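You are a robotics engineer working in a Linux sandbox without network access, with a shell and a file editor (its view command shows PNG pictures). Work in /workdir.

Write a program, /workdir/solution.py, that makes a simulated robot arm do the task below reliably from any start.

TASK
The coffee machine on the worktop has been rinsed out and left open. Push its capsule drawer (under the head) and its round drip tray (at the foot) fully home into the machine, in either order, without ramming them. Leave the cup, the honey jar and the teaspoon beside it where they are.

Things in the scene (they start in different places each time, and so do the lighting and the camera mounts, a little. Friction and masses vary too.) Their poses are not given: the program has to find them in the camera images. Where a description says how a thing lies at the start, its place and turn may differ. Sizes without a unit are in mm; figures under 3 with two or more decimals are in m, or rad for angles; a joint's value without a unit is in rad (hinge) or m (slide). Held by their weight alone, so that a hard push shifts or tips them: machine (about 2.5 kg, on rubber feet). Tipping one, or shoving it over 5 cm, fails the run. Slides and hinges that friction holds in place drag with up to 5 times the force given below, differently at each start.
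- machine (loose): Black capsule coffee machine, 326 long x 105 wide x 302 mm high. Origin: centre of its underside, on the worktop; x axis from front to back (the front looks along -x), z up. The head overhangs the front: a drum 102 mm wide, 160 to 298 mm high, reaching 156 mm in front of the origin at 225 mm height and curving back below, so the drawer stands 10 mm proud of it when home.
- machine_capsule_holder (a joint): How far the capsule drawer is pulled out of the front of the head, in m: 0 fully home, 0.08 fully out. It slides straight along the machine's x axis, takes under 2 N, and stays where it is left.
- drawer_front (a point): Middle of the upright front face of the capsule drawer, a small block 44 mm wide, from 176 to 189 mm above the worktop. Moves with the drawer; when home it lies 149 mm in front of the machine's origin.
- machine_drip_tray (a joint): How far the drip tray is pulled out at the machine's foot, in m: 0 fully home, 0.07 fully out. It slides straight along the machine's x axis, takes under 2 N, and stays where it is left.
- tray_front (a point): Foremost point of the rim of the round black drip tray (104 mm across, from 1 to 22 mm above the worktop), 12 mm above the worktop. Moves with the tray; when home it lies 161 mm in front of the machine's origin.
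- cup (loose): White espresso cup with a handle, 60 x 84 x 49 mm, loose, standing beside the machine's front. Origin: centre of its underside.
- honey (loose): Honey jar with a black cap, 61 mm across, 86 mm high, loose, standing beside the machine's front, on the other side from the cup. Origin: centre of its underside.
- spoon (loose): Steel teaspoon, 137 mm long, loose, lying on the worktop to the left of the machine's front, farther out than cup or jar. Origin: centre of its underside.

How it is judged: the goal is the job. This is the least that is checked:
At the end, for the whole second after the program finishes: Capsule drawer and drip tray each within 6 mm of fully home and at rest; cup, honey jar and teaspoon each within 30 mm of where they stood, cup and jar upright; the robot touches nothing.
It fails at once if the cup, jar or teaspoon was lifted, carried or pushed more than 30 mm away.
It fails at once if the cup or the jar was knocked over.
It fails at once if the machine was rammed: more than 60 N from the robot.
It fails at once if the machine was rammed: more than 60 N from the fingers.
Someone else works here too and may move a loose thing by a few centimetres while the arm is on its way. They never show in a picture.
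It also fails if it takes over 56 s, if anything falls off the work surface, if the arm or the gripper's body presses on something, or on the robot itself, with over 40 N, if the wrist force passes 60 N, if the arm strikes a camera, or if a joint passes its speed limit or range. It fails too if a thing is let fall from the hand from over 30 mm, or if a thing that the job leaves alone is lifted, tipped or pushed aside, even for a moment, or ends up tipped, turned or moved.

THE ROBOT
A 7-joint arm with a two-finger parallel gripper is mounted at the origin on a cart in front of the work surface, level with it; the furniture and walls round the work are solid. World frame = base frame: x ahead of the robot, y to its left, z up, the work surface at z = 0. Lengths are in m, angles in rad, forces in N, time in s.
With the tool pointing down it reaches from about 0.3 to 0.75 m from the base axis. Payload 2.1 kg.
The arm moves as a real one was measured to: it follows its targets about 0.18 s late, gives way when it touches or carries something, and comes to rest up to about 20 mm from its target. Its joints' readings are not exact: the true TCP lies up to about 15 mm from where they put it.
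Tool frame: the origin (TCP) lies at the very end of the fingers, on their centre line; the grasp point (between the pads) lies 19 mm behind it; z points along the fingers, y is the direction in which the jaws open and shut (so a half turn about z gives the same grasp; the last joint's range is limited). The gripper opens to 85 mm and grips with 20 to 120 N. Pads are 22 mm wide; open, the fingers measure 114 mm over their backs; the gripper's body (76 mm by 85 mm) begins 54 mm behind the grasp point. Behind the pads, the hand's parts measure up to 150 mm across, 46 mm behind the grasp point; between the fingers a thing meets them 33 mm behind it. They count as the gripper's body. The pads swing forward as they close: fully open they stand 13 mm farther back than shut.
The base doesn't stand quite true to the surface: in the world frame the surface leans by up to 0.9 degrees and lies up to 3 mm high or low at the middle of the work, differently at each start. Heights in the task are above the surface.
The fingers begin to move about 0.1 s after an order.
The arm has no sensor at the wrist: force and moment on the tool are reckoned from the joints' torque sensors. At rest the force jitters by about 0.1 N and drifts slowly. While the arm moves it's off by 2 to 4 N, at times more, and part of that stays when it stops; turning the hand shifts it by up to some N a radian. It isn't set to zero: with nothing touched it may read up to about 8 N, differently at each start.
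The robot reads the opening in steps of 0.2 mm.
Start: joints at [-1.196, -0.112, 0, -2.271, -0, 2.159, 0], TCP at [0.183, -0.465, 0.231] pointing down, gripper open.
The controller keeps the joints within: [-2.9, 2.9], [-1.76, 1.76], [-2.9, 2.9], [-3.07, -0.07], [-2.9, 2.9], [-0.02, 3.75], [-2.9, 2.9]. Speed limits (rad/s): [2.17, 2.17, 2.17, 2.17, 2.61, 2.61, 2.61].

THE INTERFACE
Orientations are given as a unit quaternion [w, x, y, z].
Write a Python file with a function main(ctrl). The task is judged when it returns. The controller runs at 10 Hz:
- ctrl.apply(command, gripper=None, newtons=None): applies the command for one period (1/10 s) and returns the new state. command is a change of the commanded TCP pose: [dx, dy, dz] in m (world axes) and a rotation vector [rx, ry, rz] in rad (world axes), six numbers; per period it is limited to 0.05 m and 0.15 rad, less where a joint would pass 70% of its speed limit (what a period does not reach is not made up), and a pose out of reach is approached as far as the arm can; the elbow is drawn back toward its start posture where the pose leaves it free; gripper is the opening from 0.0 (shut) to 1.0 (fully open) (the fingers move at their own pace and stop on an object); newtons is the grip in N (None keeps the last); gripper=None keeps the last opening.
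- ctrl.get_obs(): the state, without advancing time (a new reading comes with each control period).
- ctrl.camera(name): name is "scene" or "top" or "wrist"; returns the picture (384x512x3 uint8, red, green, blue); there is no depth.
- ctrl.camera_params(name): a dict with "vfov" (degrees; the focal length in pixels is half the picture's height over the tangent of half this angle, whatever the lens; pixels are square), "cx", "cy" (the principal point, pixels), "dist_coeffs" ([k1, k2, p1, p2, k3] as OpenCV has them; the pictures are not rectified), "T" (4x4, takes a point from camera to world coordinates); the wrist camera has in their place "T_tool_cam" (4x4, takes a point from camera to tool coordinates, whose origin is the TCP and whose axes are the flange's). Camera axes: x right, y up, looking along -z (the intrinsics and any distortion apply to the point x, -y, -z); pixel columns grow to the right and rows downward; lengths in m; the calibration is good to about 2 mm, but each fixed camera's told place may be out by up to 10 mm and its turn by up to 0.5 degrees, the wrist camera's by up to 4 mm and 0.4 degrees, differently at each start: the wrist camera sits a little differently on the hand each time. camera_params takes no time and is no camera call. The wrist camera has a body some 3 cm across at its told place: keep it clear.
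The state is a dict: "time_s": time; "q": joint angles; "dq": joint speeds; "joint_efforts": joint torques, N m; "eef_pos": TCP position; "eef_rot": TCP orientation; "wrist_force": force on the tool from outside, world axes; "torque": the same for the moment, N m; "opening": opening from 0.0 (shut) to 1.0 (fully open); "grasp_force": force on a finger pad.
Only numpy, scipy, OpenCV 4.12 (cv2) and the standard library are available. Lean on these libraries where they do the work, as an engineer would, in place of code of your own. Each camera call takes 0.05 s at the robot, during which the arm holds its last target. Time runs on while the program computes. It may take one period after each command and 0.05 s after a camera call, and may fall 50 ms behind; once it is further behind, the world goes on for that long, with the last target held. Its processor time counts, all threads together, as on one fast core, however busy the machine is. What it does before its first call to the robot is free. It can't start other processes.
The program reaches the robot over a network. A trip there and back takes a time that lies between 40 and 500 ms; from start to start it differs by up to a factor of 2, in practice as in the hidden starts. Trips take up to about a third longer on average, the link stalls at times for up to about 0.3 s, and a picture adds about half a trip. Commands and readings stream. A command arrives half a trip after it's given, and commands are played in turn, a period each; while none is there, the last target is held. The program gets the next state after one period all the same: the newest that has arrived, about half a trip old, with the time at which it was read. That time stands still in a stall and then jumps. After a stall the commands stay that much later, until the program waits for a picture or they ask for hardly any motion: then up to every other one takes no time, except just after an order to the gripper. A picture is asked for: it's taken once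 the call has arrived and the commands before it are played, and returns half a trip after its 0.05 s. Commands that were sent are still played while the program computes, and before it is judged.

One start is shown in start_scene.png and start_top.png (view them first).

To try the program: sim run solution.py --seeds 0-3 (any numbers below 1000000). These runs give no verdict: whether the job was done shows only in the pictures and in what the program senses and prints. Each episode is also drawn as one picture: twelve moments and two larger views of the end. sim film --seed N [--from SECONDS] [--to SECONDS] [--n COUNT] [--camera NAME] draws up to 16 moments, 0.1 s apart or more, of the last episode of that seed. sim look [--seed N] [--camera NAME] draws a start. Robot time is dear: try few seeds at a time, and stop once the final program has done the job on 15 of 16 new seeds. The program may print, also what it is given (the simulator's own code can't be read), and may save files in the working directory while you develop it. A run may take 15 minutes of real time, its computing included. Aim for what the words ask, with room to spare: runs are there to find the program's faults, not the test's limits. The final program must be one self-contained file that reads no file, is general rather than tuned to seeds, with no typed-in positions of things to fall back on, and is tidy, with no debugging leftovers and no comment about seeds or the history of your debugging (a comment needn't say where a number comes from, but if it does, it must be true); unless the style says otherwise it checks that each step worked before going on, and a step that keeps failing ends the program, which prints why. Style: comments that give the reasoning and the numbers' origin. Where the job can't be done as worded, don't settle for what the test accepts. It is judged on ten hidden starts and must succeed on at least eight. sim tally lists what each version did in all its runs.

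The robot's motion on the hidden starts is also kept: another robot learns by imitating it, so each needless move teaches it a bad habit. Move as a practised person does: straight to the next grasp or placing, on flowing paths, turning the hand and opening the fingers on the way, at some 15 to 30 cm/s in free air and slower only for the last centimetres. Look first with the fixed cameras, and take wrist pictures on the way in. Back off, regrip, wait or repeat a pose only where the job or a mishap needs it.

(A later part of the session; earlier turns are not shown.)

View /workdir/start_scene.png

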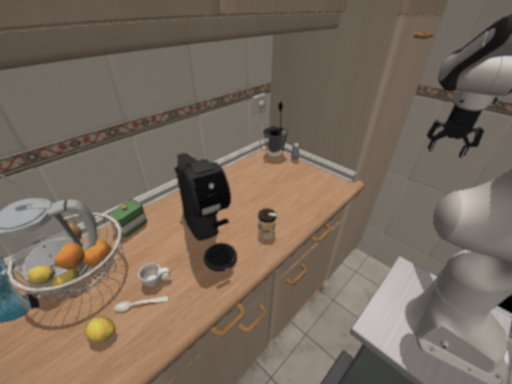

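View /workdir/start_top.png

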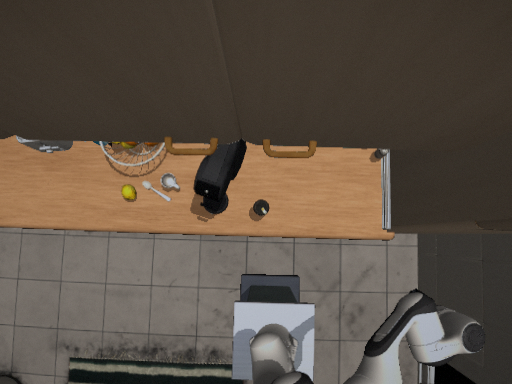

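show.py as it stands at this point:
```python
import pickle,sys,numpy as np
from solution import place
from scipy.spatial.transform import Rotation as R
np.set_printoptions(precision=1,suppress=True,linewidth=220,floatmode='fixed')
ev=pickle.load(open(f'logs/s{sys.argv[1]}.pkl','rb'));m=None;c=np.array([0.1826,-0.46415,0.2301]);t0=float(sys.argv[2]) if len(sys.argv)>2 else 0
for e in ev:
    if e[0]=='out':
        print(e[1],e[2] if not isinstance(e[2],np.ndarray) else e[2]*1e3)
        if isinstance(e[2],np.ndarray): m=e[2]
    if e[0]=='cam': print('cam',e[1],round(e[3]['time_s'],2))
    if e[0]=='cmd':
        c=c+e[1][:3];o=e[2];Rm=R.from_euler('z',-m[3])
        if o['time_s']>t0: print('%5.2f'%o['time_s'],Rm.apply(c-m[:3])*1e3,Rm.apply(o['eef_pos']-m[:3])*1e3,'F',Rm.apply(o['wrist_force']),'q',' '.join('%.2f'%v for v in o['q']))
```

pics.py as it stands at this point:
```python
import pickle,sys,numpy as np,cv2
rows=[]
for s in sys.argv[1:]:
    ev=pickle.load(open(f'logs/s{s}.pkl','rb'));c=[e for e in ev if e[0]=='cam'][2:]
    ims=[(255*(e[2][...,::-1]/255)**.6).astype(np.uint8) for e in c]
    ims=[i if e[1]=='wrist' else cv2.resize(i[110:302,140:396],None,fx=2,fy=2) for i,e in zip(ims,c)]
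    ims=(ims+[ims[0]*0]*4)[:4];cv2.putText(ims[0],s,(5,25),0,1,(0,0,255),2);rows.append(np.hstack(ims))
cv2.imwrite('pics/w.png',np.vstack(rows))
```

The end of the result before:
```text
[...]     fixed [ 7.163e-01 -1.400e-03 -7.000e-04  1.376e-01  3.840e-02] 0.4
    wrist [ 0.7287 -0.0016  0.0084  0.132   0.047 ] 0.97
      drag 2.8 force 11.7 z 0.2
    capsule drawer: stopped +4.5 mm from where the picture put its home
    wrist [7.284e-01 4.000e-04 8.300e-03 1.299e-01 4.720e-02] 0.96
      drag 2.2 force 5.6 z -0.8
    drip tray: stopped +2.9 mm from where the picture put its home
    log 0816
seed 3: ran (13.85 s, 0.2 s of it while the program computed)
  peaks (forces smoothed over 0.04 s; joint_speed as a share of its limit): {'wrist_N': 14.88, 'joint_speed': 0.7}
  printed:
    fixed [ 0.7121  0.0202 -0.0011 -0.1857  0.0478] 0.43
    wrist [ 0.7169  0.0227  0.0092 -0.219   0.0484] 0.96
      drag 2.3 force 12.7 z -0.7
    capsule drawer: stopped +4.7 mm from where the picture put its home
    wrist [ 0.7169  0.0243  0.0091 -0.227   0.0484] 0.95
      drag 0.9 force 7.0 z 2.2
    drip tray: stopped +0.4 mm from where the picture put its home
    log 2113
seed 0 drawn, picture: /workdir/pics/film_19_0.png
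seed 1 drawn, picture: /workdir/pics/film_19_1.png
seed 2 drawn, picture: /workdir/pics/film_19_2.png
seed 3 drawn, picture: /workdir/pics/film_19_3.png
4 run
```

```bash
cd /workdir; python3 show.py 0 5.2 | head -150; python3 show.py 3 5 | head -85; python3 pics.py 0 1 2 3
```

View /workdir/pics/w.png

```text
cam scene 0.14
cam top 0.33
find_machine [ 625.3 -115.8    0.3 -241.3   41.8]
cam wrist 3.07
look [ 641.0 -120.2   11.1 -219.2   42.1]
 5.25 [-192.1    5.0  175.4] [-216.2    3.5  177.0] F [-5.0 -2.2 -6.8] q -0.38 -0.48 0.34 -2.95 0.47 2.97 -0.24
 5.35 [-185.1    4.4  174.7] [-210.1    3.8  178.2] F [-5.1 -0.4 -5.4] q -0.35 -0.46 0.33 -2.95 0.49 3.01 -0.25
 5.45 [-178.1    3.8  173.8] [-203.5    4.0  178.8] F [-4.6 -1.0 -6.0] q -0.32 -0.43 0.30 -2.95 0.51 3.07 -0.28
 5.55 [-171.1    3.2  173.0] [-196.9    4.3  178.9] F [-6.5  0.1 -4.7] q -0.26 -0.40 0.25 -2.95 0.54 3.14 -0.31
 5.65 [-164.5    2.6  172.4] [-190.5    4.5  178.8] F [-7.0 -1.9 -5.4] q -0.17 -0.36 0.16 -2.95 0.57 3.21 -0.34
 5.75 [-159.8    1.9  171.8] [-184.2    4.8  178.5] F [-6.1 -0.4 -4.4] q -0.05 -0.32 0.04 -2.95 0.57 3.29 -0.35
 5.85 [-156.2    1.2  171.2] [-178.2    5.1  177.9] F [-5.6 -0.1 -5.0] q 0.09 -0.29 -0.10 -2.95 0.56 3.36 -0.36
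 5.95 [-153.6    0.5  170.9] [-174.8    4.9  174.4] F [-5.4 -0.8 -5.8] q 0.17 -0.27 -0.19 -2.95 0.53 3.40 -0.36
 6.05 [-151.4    0.2  171.6] [-171.5    3.9  171.5] F [-6.8  0.5 -5.5] q 0.21 -0.25 -0.23 -2.94 0.51 3.41 -0.36
 6.15 [-149.8   -0.1  172.6] [-167.9    2.8  170.6] F [-5.2  1.6 -5.9] q 0.22 -0.24 -0.26 -2.93 0.50 3.41 -0.36
 6.25 [-148.8   -0.5  173.0] [-165.0    2.4  170.5] F [-5.7  1.0 -7.1] q 0.23 -0.23 -0.27 -2.92 0.49 3.41 -0.36
 6.35 [-147.8   -0.8  173.2] [-163.1    2.4  170.6] F [-5.5  1.6 -6.6] q 0.23 -0.23 -0.27 -2.92 0.49 3.41 -0.36
 6.45 [-146.8   -1.2  173.8] [-161.8    2.4  170.6] F [-5.9  0.8 -6.6] q 0.23 -0.22 -0.27 -2.91 0.48 3.41 -0.35
 6.55 [-145.8   -1.6  174.5] [-160.8    2.4  170.6] F [-6.3  0.2 -6.7] q 0.23 -0.22 -0.27 -2.91 0.48 3.41 -0.35
 6.65 [-144.8   -2.0  175.0] [-160.0    2.4  170.7] F [-6.3  0.3 -7.1] q 0.23 -0.22 -0.27 -2.91 0.48 3.41 -0.35
 6.75 [-143.8   -2.4  175.5] [-159.3    2.3  170.7] F [-6.6  1.5 -7.5] q 0.23 -0.22 -0.27 -2.91 0.47 3.41 -0.35
 6.85 [-142.8   -2.8  176.0] [-158.9    2.3  170.7] F [-11.3   1.4  -6.4] q 0.23 -0.21 -0.27 -2.91 0.47 3.41 -0.34
 6.95 [-141.8   -3.1  176.6] [-158.8    2.3  170.7] F [-14.0   1.7  -4.5] q 0.22 -0.21 -0.27 -2.91 0.46 3.41 -0.34
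push 0.0003232413915367771
 7.04 [-161.1   -3.5  176.8] [-158.7    2.2  170.7] F [-16.7   1.8  -3.2] q 0.22 -0.21 -0.27 -2.91 0.46 3.41 -0.34
 7.15 [-163.5   -3.8  176.3] [-158.7    2.2  170.6] F [-18.2   1.7  -1.4] q 0.22 -0.21 -0.27 -2.91 0.45 3.41 -0.33
 7.25 [-171.8   -4.4  175.9] [-159.5    1.6  170.6] F [-3.8  0.3 -9.3] q 0.19 -0.21 -0.24 -2.91 0.45 3.41 -0.33
 7.35 [-181.0   -4.6  175.0] [-160.0   -2.3  170.5] F [-2.8 -1.2 -6.7] q 0.15 -0.21 -0.21 -2.91 0.46 3.40 -0.33
 7.45 [-191.4   -3.4  173.9] [-165.6   -5.1  166.7] F [-1.8 -2.2 -8.5] q 0.07 -0.22 -0.12 -2.91 0.50 3.36 -0.34
 7.55 [-202.8   -2.1  173.6] [-173.9   -5.1  163.4] F [-3.7  0.1 -7.3] q -0.06 -0.25 0.01 -2.91 0.53 3.29 -0.36
 7.65 [-215.2   -1.5  173.6] [-182.7   -4.3  162.9] F [-2.4 -1.2 -6.6] q -0.18 -0.29 0.13 -2.91 0.54 3.20 -0.36
 7.75 [-228.4   -1.2  172.6] [-192.5   -3.6  163.8] F [-2.7 -1.4 -6.7] q -0.28 -0.33 0.22 -2.91 0.54 3.10 -0.35
 7.85 [-239.5   -0.8  171.1] [-203.2   -1.9  165.2] F [-2.5 -0.9 -5.8] q -0.35 -0.38 0.28 -2.91 0.52 3.00 -0.34
 7.95 [-246.2   -0.6  169.9] [-214.9    0.3  166.1] F [-5.2 -1.2 -5.1] q -0.39 -0.43 0.32 -2.91 0.49 2.91 -0.32
 8.05 [-248.4   -1.0  169.2] [-226.3    1.9  166.8] F [-3.6  0.1 -5.7] q -0.41 -0.47 0.34 -2.91 0.47 2.83 -0.29
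 8.15 [-248.4   -1.0  169.2] [-234.8    2.9  167.5] F [-4.4 -1.1 -5.3] q -0.43 -0.50 0.35 -2.91 0.46 2.77 -0.28
 8.25 [-248.4   -1.0  169.2] [-239.5    3.0  168.0] F [-5.3 -2.2 -4.4] q -0.43 -0.51 0.35 -2.91 0.45 2.74 -0.27
 8.35 [-248.4   -1.0  169.2] [-241.6    2.6  167.6] F [-4.5 -2.1 -4.2] q -0.44 -0.52 0.35 -2.91 0.45 2.73 -0.27
cam wrist 8.54
look [ 642.6 -116.3   10.5 -215.8   42.1]
 8.71 [-249.0   -4.9  166.9] [-243.7   -1.3  167.0] F [-4.2 -0.9 -5.0] q -0.44 -0.52 0.35 -2.92 0.45 2.73 -0.27
 8.81 [-251.8   -5.2  158.0] [-243.7   -1.3  167.0] F [-4.2 -0.8 -4.9] q -0.44 -0.52 0.35 -2.92 0.45 2.73 -0.27
 8.91 [-253.2   -5.3  145.7] [-244.1   -1.6  166.5] F [-3.8 -1.0 -4.4] q -0.44 -0.52 0.35 -2.92 0.45 2.73 -0.27
 9.01 [-253.4   -5.1  130.5] [-246.8   -2.2  163.7] F [-5.3 -2.3 -4.3] q -0.44 -0.52 0.36 -2.92 0.45 2.73 -0.27
 9.11 [-253.3   -4.9  114.3] [-251.5   -3.0  157.4] F [-4.5 -1.5 -5.2] q -0.44 -0.52 0.36 -2.93 0.45 2.74 -0.27
 9.21 [-252.3   -4.4   98.1] [-254.4   -4.3  147.6] F [-5.3 -1.2 -4.0] q -0.44 -0.49 0.37 -2.95 0.45 2.77 -0.27
 9.31 [-250.9   -3.6   81.8] [-255.8   -5.7  134.3] F [-5.3 -1.7 -4.8] q -0.44 -0.45 0.37 -2.96 0.45 2.82 -0.27
 9.41 [-249.6   -2.6   65.7] [-255.7   -6.6  118.8] F [-6.3 -1.9 -4.8] q -0.44 -0.39 0.38 -2.96 0.45 2.88 -0.27
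 9.45 [-248.6   -1.4   50.2] [-255.3   -7.0  112.1] F [-4.7 -1.2 -4.5] q -0.44 -0.36 0.38 -2.96 0.45 2.91 -0.27
 9.61 [-247.7   -0.4   36.6] [-253.3   -7.9   86.0] F [-4.2 -2.4 -5.0] q -0.43 -0.24 0.38 -2.96 0.46 3.03 -0.27
 9.71 [-246.9    0.8   25.2] [-253.5   -5.0   70.0] F [-5.2 -1.2 -5.8] q -0.38 -0.16 0.35 -2.96 0.53 3.12 -0.32
 9.81 [-243.5    1.2   18.3] [-254.8   -3.9   56.9] F [-4.1 -0.9 -4.7] q -0.32 -0.09 0.33 -2.95 0.68 3.18 -0.44
 9.91 [-237.2    1.2   16.0] [-252.9   -6.2   50.5] F [-5.3 -0.6 -3.9] q -0.29 -0.05 0.33 -2.92 0.86 3.21 -0.59
10.01 [-232.1    2.1   15.6] [-247.7  -11.1   49.8] F [-6.4 -0.9 -6.8] q -0.28 -0.02 0.33 -2.88 1.04 3.21 -0.76
10.11 [-231.4    4.9    9.8] [-241.8  -16.4   51.7] F [-5.6  0.1 -3.8] q -0.27 -0.01 0.33 -2.83 1.22 3.22 -0.94
10.21 [-230.1    8.2    0.4] [-237.1  -19.9   53.8] F [-5.3 -1.9 -6.3] q -0.27 0.01 0.33 -2.79 1.40 3.22 -1.13
10.31 [-227.3    8.3   -1.4] [-234.4  -21.0   54.5] F [-4.4 -1.5 -5.0] q -0.27 0.02 0.33 -2.75 1.58 3.22 -1.31
10.41 [-225.0    9.3   -0.8] [-233.4  -20.2   52.9] F [-5.4 -0.4 -5.3] q -0.24 0.04 0.29 -2.71 1.75 3.22 -1.49
10.51 [-223.1   11.3   -1.0] [-231.2  -19.4   50.1] F [-6.2 -0.0 -5.3] q -0.19 0.06 0.23 -2.67 1.87 3.22 -1.62
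10.61 [-221.7   15.5  -12.6] [-227.1  -19.2   47.6] F [-4.0 -1.2 -4.9] q -0.14 0.08 0.18 -2.65 1.89 3.22 -1.65
10.71 [-220.7   18.2  -20.4] [-224.0  -17.9   45.7] F [-4.2 -1.7 -4.1] q -0.10 0.09 0.14 -2.64 1.90 3.22 -1.66
10.81 [-219.7   18.7  -20.0] [-224.9  -14.6   42.6] F [-4.7 -0.9 -4.3] q -0.04 0.11 0.08 -2.62 2.00 3.22 -1.74
10.91 [-218.7   19.2  -19.6] [-226.4  -12.3   37.9] F [-4.6 -0.0 -6.0] q 0.05 0.13 -0.01 -2.59 2.12 3.22 -1.86
11.01 [-217.7   18.8  -19.9] [-224.5  -12.1   33.5] F [-4.1 -1.2 -6.6] q 0.12 0.15 -0.09 -2.57 2.15 3.21 -1.90
11.10 [-216.7   22.4  -25.5] [-222.3  -12.1   31.1] F [-5.3 -2.1 -6.4] q 0.17 0.16 -0.13 -2.56 2.15 3.21 -1.90
11.21 [-215.7   25.0  -25.5] [-220.6  -12.1   29.9] F [-5.4 -1.2 -6.2] q 0.21 0.17 -0.18 -2.56 2.15 3.21 -1.90
11.31 [-214.7   24.8  -25.5] [-218.8  -11.3   28.8] F [-5.8 -1.4 -6.2] q 0.26 0.18 -0.23 -2.56 2.15 3.19 -1.90
11.40 [-213.7   22.9  -25.5] [-217.8   -9.8   27.3] F [-5.3 -1.2 -5.5] q 0.31 0.19 -0.27 -2.56 2.15 3.18 -1.90
11.50 [-212.7   25.9  -25.5] [-217.0   -8.0   26.1] F [-5.2 -1.1 -6.3] q 0.35 0.19 -0.30 -2.55 2.15 3.18 -1.89
11.61 [-209.2   28.0  -25.5] [-216.2   -7.2   25.4] F [-5.3 -0.6 -5.3] q 0.38 0.20 -0.33 -2.55 2.15 3.17 -1.88
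11.70 [-203.2   28.5  -25.5] [-215.2   -7.0   25.3] F [-4.6 -1.2 -5.7] q 0.41 0.20 -0.36 -2.55 2.14 3.17 -1.87
11.81 [-196.2   28.4  -25.5] [-213.1   -5.7   25.8] F [-4.6 -1.0 -6.5] q 0.44 0.21 -0.38 -2.55 2.14 3.16 -1.85
11.91 [-189.2   29.1  -25.5] [-209.1   -3.9   26.4] F [-4.0 -0.5 -6.0] q 0.46 0.21 -0.41 -2.55 2.12 3.16 -1.83
12.01 [-182.6   30.0  -25.5] [-203.4   -2.7   27.0] F [-5.2 -2.1 -6.7] q 0.49 0.22 -0.43 -2.54 2.11 3.15 -1.81
12.11 [-177.6   30.1  -25.5] [-196.8   -2.2   27.1] F [-4.7 -0.2 -4.4] q 0.50 0.24 -0.45 -2.52 2.09 3.14 -1.79
12.21 [-174.0   30.0  -25.5] [-190.0   -1.9   27.1] F [-5.1 -0.7 -5.9] q 0.52 0.25 -0.47 -2.51 2.08 3.13 -1.78
12.31 [-171.5   30.2  -25.5] [-183.8   -1.7   26.8] F [-5.2  0.0 -5.8] q 0.54 0.27 -0.48 -2.50 2.07 3.13 -1.76
12.41 [-170.2   30.7  -25.5] [-178.8   -1.8   26.3] F [-5.6 -1.2 -7.4] q 0.55 0.28 -0.49 -2.49 2.05 3.12 -1.74
12.51 [-169.2   31.0  -25.5] [-175.2   -1.9   25.9] F [-3.2 -0.1 -5.8] q 0.56 0.29 -0.50 -2.48 2.04 3.12 -1.72
12.61 [-168.2   31.2  -25.5] [-172.8   -1.9   25.6] F [-4.0 -0.4 -6.0] q 0.56 0.30 -0.51 -2.48 2.02 3.11 -1.70
12.70 [-167.2   31.5  -25.5] [-171.5   -1.6   25.4] F [-4.6 -0.5 -6.2] q 0.57 0.30 -0.52 -2.48 2.01 3.11 -1.69
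12.81 [-166.2   31.8  -25.5] [-170.4   -1.2   25.3] F [-3.9  0.8 -6.1] q 0.58 0.30 -0.53 -2.48 2.00 3.11 -1.67
12.91 [-165.2   31.9  -25.5] [-169.4   -0.9   25.4] F [-4.5 -1.3 -5.7] q 0.59 0.31 -0.53 -2.48 1.99 3.11 -1.66
13.01 [-164.2   32.1  -25.5] [-168.4   -0.7   25.5] F [-3.6 -1.3 -5.3] q 0.60 0.31 -0.54 -2.47 1.99 3.10 -1.65
13.11 [-163.2   32.1  -25.5] [-167.4   -0.5   25.6] F [-4.2 -0.8 -5.6] q 0.60 0.31 -0.54 -2.47 1.98 3.10 -1.64
13.20 [-162.2   32.2  -25.5] [-166.5   -0.4   25.6] F [-4.6 -1.3 -5.4] q 0.61 0.31 -0.55 -2.47 1.97 3.10 -1.64
13.31 [-161.2   32.3  -25.5] [-165.4   -0.3   25.6] F [-5.3 -2.5 -6.3] q 0.61 0.32 -0.55 -2.47 1.96 3.10 -1.63
13.41 [-160.2   32.3  -25.5] [-164.4   -0.2   25.6] F [-6.8 -1.5 -5.7] q 0.61 0.32 -0.55 -2.47 1.96 3.10 -1.62
13.51 [-159.2   32.3  -25.5] [-163.4   -0.2   25.6] F [-6.8 -0.8 -5.5] q 0.62 0.32 -0.56 -2.47 1.95 3.09 -1.61
13.61 [-158.2   32.4  -25.5] [-162.4   -0.2   25.6] F [-5.4 -1.2 -5.7] q 0.62 0.32 -0.56 -2.47 1.94 3.09 -1.60
push -0.008079171212087427
13.71 [-164.8   32.4  -25.2] [-161.4   -0.2   25.5] F [-4.8 -1.9 -6.4] q 0.62 0.32 -0.56 -2.47 1.94 3.09 -1.60
13.81 [-169.2   32.4  -24.5] [-160.5   -0.2   25.5] F [-4.4 -0.8 -6.0] q 0.62 0.33 -0.56 -2.46 1.93 3.09 -1.59
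13.91 [-180.1   32.5  -23.3] [-160.4   -0.6   25.7] F [-5.3 -0.5 -5.4] q 0.63 0.33 -0.57 -2.46 1.93 3.09 -1.59
14.01 [-196.3   32.6  -21.7] [-161.0   -0.2   26.3] F [-4.4 -0.2 -6.0] q 0.64 0.33 -0.58 -2.47 1.95 3.09 -1.59
14.11 [-213.3   32.6  -20.0] [-164.8    0.5   25.3] F [-4.0 -0.6 -5.2] q 0.66 0.33 -0.60 -2.47 1.96 3.09 -1.59
14.21 [-228.6   32.4  -18.5] [-174.1    0.3   22.1] F [-3.0 -0.2 -6.0] q 0.68 0.33 -0.61 -2.49 1.97 3.09 -1.60
14.31 [-239.2   32.4  -17.0] [-184.6   -0.0   22.0] F [-2.9 -0.3 -5.7] q 0.71 0.31 -0.62 -2.51 1.99 3.10 -1.61
14.41 [-245.7   32.5  -14.8] [-200.4   -0.8   22.1] F [-2.9 -1.1 -5.8] q 0.73 0.29 -0.63 -2.55 2.00 3.12 -1.62
14.51 [-251.5   32.8  -11.0] [-216.2   -2.5   22.0] F [-5.7 -1.4 -5.5] q 0.73 0.25 -0.62 -2.59 1.94 3.14 -1.58
14.61 [-256.7   33.4   -4.4] [-225.0   -5.0   23.4] F [-4.0 -1.1 -6.0] q 0.71 0.21 -0.60 -2.64 1.79 3.15 -1.44
14.71 [-260.4   34.2    6.6] [-227.3   -8.1   26.4] F [-6.3 -0.6 -6.2] q 0.71 0.18 -0.60 -2.68 1.61 3.16 -1.27
14.81 [-262.8   33.7   22.1] [-225.9  -12.5   30.6] F [-4.6 -0.8 -4.4] q 0.72 0.16 -0.63 -2.71 1.42 3.17 -1.11
14.91 [-266.8   32.8   38.6] [-224.0  -17.5   35.8] F [-4.1 -2.0 -6.5] q 0.80 0.14 -0.73 -2.74 1.29 3.17 -0.99
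15.01 [-271.4   31.8   55.1] [-225.0  -20.3   40.2] F [-4.8 -0.8 -5.3] q 0.93 0.13 -0.86 -2.76 1.23 3.17 -0.94
15.11 [-274.4   31.2   71.5] [-229.2  -19.7   41.9] F [-5.0 -2.2 -5.1] q 1.08 0.13 -1.00 -2.78 1.21 3.16 -0.91
15.21 [-275.2   31.0   88.0] [-234.8  -17.0   42.6] F [-4.3 -1.9 -4.3] q 1.23 0.13 -1.15 -2.79 1.20 3.14 -0.90
15.31 [-275.0   31.0  103.9] [-240.0  -15.4   43.5] F [-3.7 -2.0 -6.1] q 1.38 0.13 -1.30 -2.81 1.20 3.11 -0.89
15.41 [-275.5   30.9  115.6] [-243.6  -15.7   45.6] F [-5.3 -1.5 -6.9] q 1.53 0.15 -1.46 -2.82 1.18 3.09 -0.87
15.51 [-276.7   30.7  122.6] [-246.6  -16.1   49.2] F [-5.0 -1.5 -6.6] q 1.68 0.17 -1.61 -2.83 1.18 3.05 -0.87
15.61 [-276.7   30.7  125.0] [-247.9  -16.7   55.5] F [-4.2 -0.1 -5.3] q 1.79 0.22 -1.73 -2.83 1.18 2.99 -0.86
15.71 [-276.7   30.7  125.0] [-247.2  -17.5   64.4] F [-3.7 -0.1 -4.5] q 1.87 0.28 -1.81 -2.84 1.19 2.94 -0.86
15.81 [-276.7   30.7  125.0] [-245.4  -18.1   72.7] F [-5.3 -1.7 -5.7] q 1.91 0.33 -1.85 -2.84 1.20 2.90 -0.86
15.91 [-276.7   30.7  125.0] [-244.3  -18.8   77.9] F [-6.2  0.1 -5.8] q 1.93 0.37 -1.86 -2.84 1.21 2.88 -0.86
cam wrist 16.1
look [ 636.8 -111.7    7.2 -222.2   43.1]
16.31 [-267.7   26.3  126.3] [-238.1  -25.7   84.0] F [-5.3 -1.0 -5.6] q 1.93 0.40 -1.86 -2.85 1.22 2.86 -0.86
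16.40 [-268.3   26.4  142.3] [-238.1  -25.8   84.0] F [-5.6 -1.0 -5.5] q 1.93 0.40 -1.86 -2.85 1.22 2.86 -0.86
16.50 [-270.4   26.3  133.3] [-238.2  -25.6   83.9] F [-5.0 -0.4 -5.9] q 1.93 0.40 -1.86 -2.85 1.22 2.86 -0.86
16.61 [-270.4   26.8  118.1] [-240.0  -24.5   84.6] F [-5.0 -0.1 -6.9] q 1.93 0.42 -1.87 -2.85 1.22 2.82 -0.85
16.71 [-272.5   26.9  120.3] [-240.1  -25.5   88.0] F [-5.4 -0.1 -5.9] q 1.94 0.45 -1.88 -2.85 1.22 2.79 -0.85
16.81 [-273.6   27.2  104.7] [-241.1  -25.1   86.4] F [-4.3 -0.8 -5.3] q 1.92 0.46 -1.86 -2.85 1.22 2.79 -0.85
16.91 [-274.3   27.6   89.4] [-244.4  -25.4   80.6] F [-4.0 -2.2 -6.2] q 1.89 0.46 -1.82 -2.85 1.22 2.79 -0.84
17.01 [-275.1   28.0   74.0] [-247.0  -27.6   75.4] F [-4.3 -2.5 -3.0] q 1.86 0.45 -1.78 -2.85 1.22 2.80 -0.84
17.11 [-273.8   28.8   58.2] [-251.2  -33.0   63.5] F [-4.7 -1.5 -3.4] q 1.78 0.42 -1.69 -2.85 1.22 2.85 -0.84
17.21 [-271.5   29.9   43.3] [-257.0  -37.3   47.6] F [-5.6 -1.0 -5.1] q 1.66 0.37 -1.55 -2.84 1.22 2.92 -0.84
17.31 [-267.9   31.2   31.0] [-259.9  -37.9   34.7] F [-6.9 -1.7 -4.9] q 1.51 0.32 -1.41 -2.83 1.25 2.97 -0.86
17.41 [-261.6   32.4   23.8] [-258.2  -36.2   26.4] F [-4.5 -2.7 -5.1] q 1.36 0.29 -1.26 -2.81 1.33 3.00 -0.95
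17.51 [-253.1   33.1   22.2] [-253.9  -33.1   20.1] F [-4.4 -3.2 -6.4] q 1.23 0.29 -1.13 -2.77 1.48 3.01 -1.08
17.61 [-245.8   33.3   22.7] [-248.2  -29.2   15.9] F [-6.1 -0.7 -5.9] q 1.14 0.30 -1.03 -2.73 1.65 3.01 -1.24
17.71 [-239.7   33.4   21.7] [-241.7  -26.5   13.1] F [-5.4  0.0 -4.8] q 1.08 0.32 -0.98 -2.70 1.81 3.00 -1.39
17.81 [-231.6   33.6   20.8] [-234.9  -23.7   10.7] F [-4.9 -0.9 -5.7] q 1.07 0.35 -0.97 -2.67 1.95 2.98 -1.51
17.91 [-223.0   34.0   21.0] [-228.5  -21.2    7.9] F [-4.6 -1.2 -5.8] q 1.07 0.39 -0.97 -2.65 2.05 2.95 -1.60
18.01 [-214.7   34.3   21.6] [-221.7  -20.4    5.4] F [-4.0 -0.7 -5.8] q 1.07 0.42 -0.98 -2.63 2.10 2.93 -1.63
18.11 [-212.4   34.6   22.5] [-213.8  -20.2    4.4] F [-4.8 -1.2 -6.6] q 1.07 0.45 -0.98 -2.61 2.11 2.91 -1.63
18.21 [-207.7   34.9   23.7] [-205.8  -19.9    4.5] F [-9.6 -1.0 -6.7] q 1.07 0.48 -0.98 -2.60 2.11 2.90 -1.63
18.31 [-200.4   35.2   24.7] [-201.2  -20.2    4.3] F [-7.5 -1.6 -6.2] q 1.07 0.49 -0.98 -2.59 2.11 2.90 -1.63
18.41 [-193.9   35.4   26.0] [-197.9  -20.2    4.8] F [-7.9 -1.2 -7.1] q 1.07 0.50 -0.98 -2.58 2.11 2.90 -1.63
18.51 [-188.9   35.7   27.0] [-194.5  -20.3    5.0] F [-8.2 -1.2 -7.4] q 1.06 0.50 -0.97 -2.57 2.11 2.90 -1.63
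18.61 [-184.3   36.0   27.9] [-189.7  -20.4    5.3] F [ -9.0  -1.2 -10.3] q 1.05 0.51 -0.96 -2.56 2.11 2.89 -1.63
18.71 [-180.6   36.3   28.8] [-184.0  -20.9    5.9] F [-9.0 -1.6 -9.2] q 1.04 0.52 -0.96 -2.55 2.10 2.89 -1.63
18.80 [-178.1   36.6   29.6] [-179.0  -21.3    6.6] F [-8.4 -1.0 -9.3] q 1.03 0.52 -0.95 -2.54 2.10 2.89 -1.62
18.91 [-175.7   36.9   30.4] [-173.9  -21.6    7.2] F [-5.7 -2.4 -9.6] q 1.01 0.53 -0.94 -2.52 2.09 2.89 -1.62
19.01 [-173.3   37.2   31.0] [-170.2  -21.8    7.4] F [ -8.5  -2.0 -10.1] q 1.00 0.53 -0.94 -2.51 2.08 2.89 -1.61
19.10 [-171.0   37.6   31.6] [-167.7  -21.8    7.4] F [-7.4 -1.2 -9.1] q 1.00 0.53 -0.93 -2.51 2.08 2.89 -1.61
19.20 [-168.6   37.9   32.3] [-165.5  -21.7    7.4] F [-8.9 -1.0 -9.6] q 0.99 0.53 -0.93 -2.50 2.07 2.89 -1.60
19.31 [-166.1   38.2   32.9] [-163.3  -21.8    7.4] F [-11.5  -1.7 -10.2] q 0.98 0.53 -0.92 -2.50 2.06 2.89 -1.60
19.41 [-163.7   38.5   33.6] [-163.1  -21.9    6.7] F [-13.6  -1.6  -5.7] q 0.97 0.53 -0.92 -2.50 2.06 2.89 -1.59
19.51 [-161.3   38.8   34.4] [-162.9  -22.0    6.5] F [-14.8  -0.9  -3.3] q 0.97 0.53 -0.91 -2.49 2.05 2.90 -1.59
push -0.0075827834326384624
cam scene 0.14
cam top 0.32
find_machine [ 712.1   20.2   -1.1 -185.7   47.8]
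cam wrist 3.56
look [ 716.9   22.7    9.2 -219.0   48.4]
 5.03 [-189.1    3.0  170.6] [-222.2   -5.2  176.5] F [ 0.3  0.1 -0.8] q 0.57 -0.20 -0.27 -2.84 0.69 3.35 -0.16
 5.13 [-182.1    3.8  170.2] [-214.9   -5.1  177.2] F [-0.6  0.3 -0.6] q 0.57 -0.19 -0.29 -2.82 0.66 3.35 -0.14
 5.23 [-175.1    4.2  169.8] [-208.8   -4.7  176.9] F [-3.6  0.2  1.0] q 0.57 -0.17 -0.30 -2.81 0.62 3.35 -0.12
 5.33 [-168.1    4.6  169.5] [-202.6   -4.5  176.6] F [-3.3 -1.5  1.4] q 0.58 -0.15 -0.32 -2.80 0.58 3.35 -0.09
 5.43 [-161.1    5.3  169.2] [-196.0   -4.5  176.5] F [-3.1 -1.2  1.5] q 0.59 -0.14 -0.35 -2.78 0.54 3.35 -0.06
 5.53 [-155.2    6.0  168.9] [-189.0   -4.3  176.3] F [-3.5 -1.0  1.4] q 0.60 -0.12 -0.37 -2.77 0.48 3.35 -0.02
 5.63 [-151.1    6.4  168.7] [-182.0   -3.8  175.9] F [-2.8 -2.4  0.6] q 0.61 -0.10 -0.40 -2.75 0.43 3.35 0.02
 5.73 [-148.2    6.6  168.5] [-175.4   -3.1  175.3] F [-2.5 -1.8  2.8] q 0.62 -0.08 -0.43 -2.74 0.36 3.35 0.07
 5.83 [-146.2    6.8  168.5] [-169.7   -2.1  174.6] F [-2.5 -1.8  1.1] q 0.63 -0.07 -0.45 -2.73 0.30 3.35 0.12
 5.93 [-145.1    7.0  168.6] [-165.4   -1.4  174.0] F [-3.2 -1.5  0.9] q 0.63 -0.05 -0.47 -2.72 0.25 3.35 0.17
 6.03 [-144.1    7.2  168.6] [-163.2   -0.2  173.3] F [-13.5  -3.6   9.0] q 0.63 -0.04 -0.47 -2.71 0.21 3.35 0.20
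push 0.004726690183601778
 6.13 [-165.7    7.1  168.4] [-163.1    0.4  173.5] F [-10.2  -2.2   5.7] q 0.62 -0.04 -0.47 -2.71 0.19 3.35 0.22
 6.23 [-168.6    6.9  167.4] [-163.0    0.3  173.4] F [-13.0  -3.9   9.2] q 0.61 -0.04 -0.47 -2.71 0.17 3.35 0.23
 6.33 [-180.7    6.9  165.6] [-164.0    0.5  172.9] F [-0.2 -0.1 -0.3] q 0.60 -0.04 -0.44 -2.71 0.22 3.35 0.21
 6.43 [-197.0    6.8  163.5] [-166.7    3.8  172.1] F [-0.1 -0.8  1.4] q 0.58 -0.04 -0.40 -2.71 0.28 3.35 0.16
 6.53 [-213.7    5.7  161.5] [-170.7    6.6  169.9] F [-0.2  1.1  2.7] q 0.54 -0.04 -0.33 -2.71 0.35 3.34 0.12
 6.63 [-230.0    4.1  159.8] [-178.7    8.1  164.9] F [ 0.6  1.5 -0.1] q 0.45 -0.05 -0.22 -2.72 0.43 3.33 0.07
 6.73 [-242.3    2.8  159.5] [-191.1    9.1  159.8] F [-0.2  0.6  0.3] q 0.37 -0.06 -0.12 -2.74 0.47 3.32 0.04
 6.83 [-249.8    1.7  160.5] [-205.8    8.8  156.8] F [-1.6  0.1 -0.2] q 0.31 -0.09 -0.05 -2.77 0.48 3.31 0.04
 6.93 [-252.2    0.7  161.6] [-220.4    7.2  156.3] F [-0.3  0.0 -0.1] q 0.27 -0.13 -0.00 -2.81 0.49 3.29 0.04
 7.03 [-252.2    0.7  161.6] [-232.2    5.1  157.8] F [-0.4 -0.0  0.2] q 0.24 -0.17 0.03 -2.84 0.49 3.27 0.04
 7.13 [-252.2    0.7  161.6] [-239.9    3.0  160.5] F [ 0.0  0.1 -1.6] q 0.23 -0.21 0.05 -2.86 0.49 3.25 0.04
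 7.23 [-252.2    0.7  161.6] [-243.7    1.4  162.8] F [ 1.2  0.0 -0.5] q 0.22 -0.23 0.06 -2.87 0.49 3.24 0.04
cam wrist 7.45
look [ 716.9   24.3    9.1 -227.0   48.4]
 7.62 [-251.7   -3.3  159.4] [-245.2   -3.2  163.6] F [-0.6 -0.1 -0.8] q 0.22 -0.24 0.06 -2.88 0.49 3.24 0.04
 7.72 [-255.6   -3.2  150.7] [-245.2   -3.2  163.6] F [-0.6 -0.1 -0.8] q 0.22 -0.24 0.06 -2.88 0.49 3.24 0.04
 7.82 [-257.8   -3.0  138.0] [-245.6   -3.5  163.1] F [ 0.1  0.6 -0.2] q 0.22 -0.24 0.06 -2.88 0.49 3.24 0.04
 7.92 [-258.6   -2.6  122.3] [-248.3   -4.4  160.2] F [ 0.8 -0.4  0.6] q 0.23 -0.24 0.05 -2.89 0.49 3.24 0.04
 8.02 [-259.1   -1.9  105.9] [-253.1   -4.4  154.3] F [ 0.4 -0.4  2.3] q 0.28 -0.23 -0.00 -2.90 0.49 3.25 0.04
 8.12 [-258.8   -1.3   89.2] [-257.2   -3.6  145.1] F [-0.7 -0.8  1.3] q 0.38 -0.21 -0.10 -2.91 0.48 3.28 0.04
 8.22 [-257.7   -1.0   72.4] [-259.8   -2.0  132.9] F [-0.8  0.7 -0.2] q 0.51 -0.18 -0.24 -2.91 0.43 3.31 0.08
 8.32 [-256.3   -1.0   55.7] [-260.5   -0.1  119.7] F [-0.2 -0.5  0.9] q 0.63 -0.13 -0.39 -2.91 0.31 3.34 0.17
 8.42 [-255.4   -1.3   38.9] [-260.9    0.6  106.7] F [-0.7 -0.2 -0.7] q 0.72 -0.09 -0.52 -2.91 0.14 3.37 0.30
 8.52 [-254.5   -1.3   23.8] [-262.3    0.1   94.8] F [ 0.1  1.1 -1.0] q 0.76 -0.04 -0.61 -2.91 -0.04 3.41 0.45
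 8.62 [-251.5   -1.0   13.7] [-263.2   -0.0   83.5] F [-1.2  0.4  0.9] q 0.76 0.02 -0.65 -2.90 -0.21 3.44 0.59
 8.72 [-244.5   -0.9   10.4] [-262.5   -1.7   70.8] F [-1.2  0.7  0.6] q 0.73 0.08 -0.65 -2.88 -0.33 3.48 0.69
 8.82 [-238.2   -0.7   10.1] [-259.7   -5.1   57.5] F [-0.3 -0.0 -1.0] q 0.69 0.14 -0.62 -2.86 -0.38 3.50 0.75
 8.92 [-237.1    0.5    6.5] [-254.6   -7.1   46.9] F [-1.6  0.6 -0.5] q 0.65 0.19 -0.59 -2.83 -0.40 3.52 0.77
 9.02 [-233.9    2.0   -1.7] [-247.8   -7.5   40.7] F [-0.9  0.5  0.0] q 0.61 0.23 -0.56 -2.81 -0.41 3.52 0.77
 9.12 [-229.9    2.4   -4.4] [-242.6   -6.4   37.6] F [-0.1  0.0  0.6] q 0.59 0.24 -0.53 -2.79 -0.41 3.52 0.77
 9.22 [-227.2    2.4   -3.9] [-239.8   -4.1   34.5] F [-1.7 -0.4  1.2] q 0.57 0.26 -0.50 -2.78 -0.41 3.52 0.77
 9.32 [-225.3    2.4   -4.4] [-237.5   -2.4   30.2] F [-1.4  1.0 -0.2] q 0.54 0.28 -0.48 -2.76 -0.40 3.53 0.77
 9.42 [-223.9    2.8   -8.9] [-234.8   -1.5   26.5] F [-0.0 -0.3  0.1] q 0.52 0.30 -0.45 -2.75 -0.39 3.53 0.77
 9.52 [-222.9    3.1  -12.5] [-232.0   -0.5   24.7] F [-0.1  0.2  1.0] q 0.50 0.30 -0.43 -2.74 -0.38 3.53 0.77
 9.62 [-221.9    2.9  -12.9] [-229.9    0.2   23.1] F [-0.5 -0.1  0.9] q 0.48 0.31 -0.41 -2.73 -0.37 3.53 0.77
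 9.72 [-220.9    2.5  -12.2] [-228.5    0.7   20.6] F [-0.3 -0.1  1.4] q 0.47 0.32 -0.39 -2.73 -0.36 3.54 0.76
 9.82 [-219.9    2.5  -14.3] [-227.7    0.9   17.9] F [-0.1  0.7  0.0] q 0.45 0.33 -0.37 -2.72 -0.34 3.54 0.75
 9.91 [-218.9    2.4  -16.4] [-226.8    0.8   16.3] F [-0.8  0.0  0.6] q 0.44 0.34 -0.36 -2.72 -0.33 3.54 0.74
10.02 [-217.9    2.3  -17.0] [-225.5    0.6   15.4] F [-0.5  1.2  1.7] q 0.43 0.34 -0.34 -2.72 -0.32 3.54 0.73
10.11 [-216.9    2.2  -17.3] [-224.5    0.4   14.6] F [-0.6  1.1  0.3] q 0.41 0.34 -0.33 -2.72 -0.31 3.54 0.72
10.22 [-215.9    2.1  -18.0] [-223.5    0.2   13.3] F [-0.6 -0.3  0.1] q 0.40 0.35 -0.31 -2.71 -0.30 3.54 0.71
10.32 [-212.4    2.1  -18.7] [-222.5    0.1   12.3] F [-0.9 -0.1 -0.3] q 0.39 0.35 -0.30 -2.71 -0.29 3.54 0.69
10.42 [-206.4    2.1  -19.0] [-221.4    0.2   11.7] F [-2.3  0.3 -0.6] q 0.37 0.35 -0.29 -2.71 -0.28 3.54 0.68
10.52 [-199.4    2.1  -19.0] [-219.5    0.4   11.4] F [-1.9  0.4  0.7] q 0.36 0.36 -0.27 -2.70 -0.27 3.54 0.67
10.62 [-192.4    2.0  -19.1] [-215.7    0.8   11.5] F [-1.8 -0.1 -0.7] q 0.35 0.36 -0.26 -2.69 -0.26 3.54 0.67
10.72 [-185.4    1.8  -19.5] [-210.7    0.7   11.5] F [-1.2 -0.1 -0.4] q 0.33 0.37 -0.25 -2.68 -0.26 3.54 0.66
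10.82 [-178.5    1.7  -20.0] [-204.4    0.4   11.6] F [-2.5  0.2  0.9] q 0.31 0.37 -0.23 -2.66 -0.26 3.54 0.65
10.92 [-173.4    1.8  -20.2] [-197.3    0.2   11.8] F [-2.7 -0.2  0.9] q 0.29 0.38 -0.22 -2.65 -0.26 3.53 0.64
11.02 [-169.9    1.8  -20.3] [-189.9    0.0   12.0] F [-0.7 -0.2  0.5] q 0.27 0.39 -0.21 -2.63 -0.26 3.52 0.64
11.12 [-167.6    1.8  -20.7] [-183.1   -0.2   12.1] F [-1.1  0.1  1.2] q 0.26 0.40 -0.19 -2.61 -0.25 3.51 0.63
11.22 [-166.5    1.8  -21.1] [-177.5   -0.4   12.2] F [-1.4 -1.7  1.6] q 0.25 0.40 -0.18 -2.59 -0.25 3.50 0.62
11.32 [-165.5    1.9  -21.5] [-173.5   -0.4   12.2] F [-1.8 -1.0  0.2] q 0.24 0.41 -0.17 -2.58 -0.24 3.50 0.61
11.42 [-164.5    2.0  -21.9] [-171.1   -0.4   12.0] F [-4.8 -1.2  3.3] q 0.23 0.41 -0.17 -2.58 -0.23 3.50 0.60
11.52 [-163.5    2.0  -22.4] [-171.0   -0.3   11.8] F [-7.2 -1.7  4.6] q 0.22 0.41 -0.16 -2.57 -0.23 3.50 0.60
11.62 [-162.5    2.1  -22.7] [-170.9   -0.3   11.7] F [-8.2 -1.9  6.2] q 0.22 0.41 -0.15 -2.57 -0.22 3.50 0.59
push 0.00040714741854483427
11.72 [-173.2    2.1  -22.0] [-170.9   -0.2   11.6] F [-8.5 -1.9  5.8] q 0.21 0.41 -0.15 -2.57 -0.21 3.49 0.58
11.82 [-176.4    2.1  -19.2] [-170.9   -0.2   11.4] F [-8.4 -2.4  5.4] q 0.21 0.41 -0.14 -2.57 -0.20 3.49 0.57
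11.92 [-187.8    2.2  -14.4] [-171.1   -0.1   11.2] F [-5.5 -1.7  5.2] q 0.21 0.41 -0.14 -2.58 -0.19 3.49 0.56
12.02 [-202.5    2.2   -7.8] [-171.4   -0.0   11.0] F [-3.2 -0.9  3.2] q 0.21 0.41 -0.14 -2.58 -0.19 3.49 0.55
12.12 [-213.8    2.2   -2.4] [-174.7    1.2    9.3] F [1.3 0.6 0.0] q 0.21 0.41 -0.13 -2.58 -0.18 3.49 0.55
12.22 [-220.1    1.8    1.7] [-182.9    2.3    7.9] F [-0.5 -0.1 -1.1] q 0.21 0.40 -0.12 -2.60 -0.17 3.50 0.54
12.32 [-221.5    1.3    4.7] [-193.7    2.9   10.0] F [-0.3 -0.4 -1.5] q 0.21 0.38 -0.12 -2.63 -0.15 3.50 0.54
cam scene 12.51
Exception ignored on flushing sys.stdout:
BrokenPipeError: [Errno 32] Broken pipe
```

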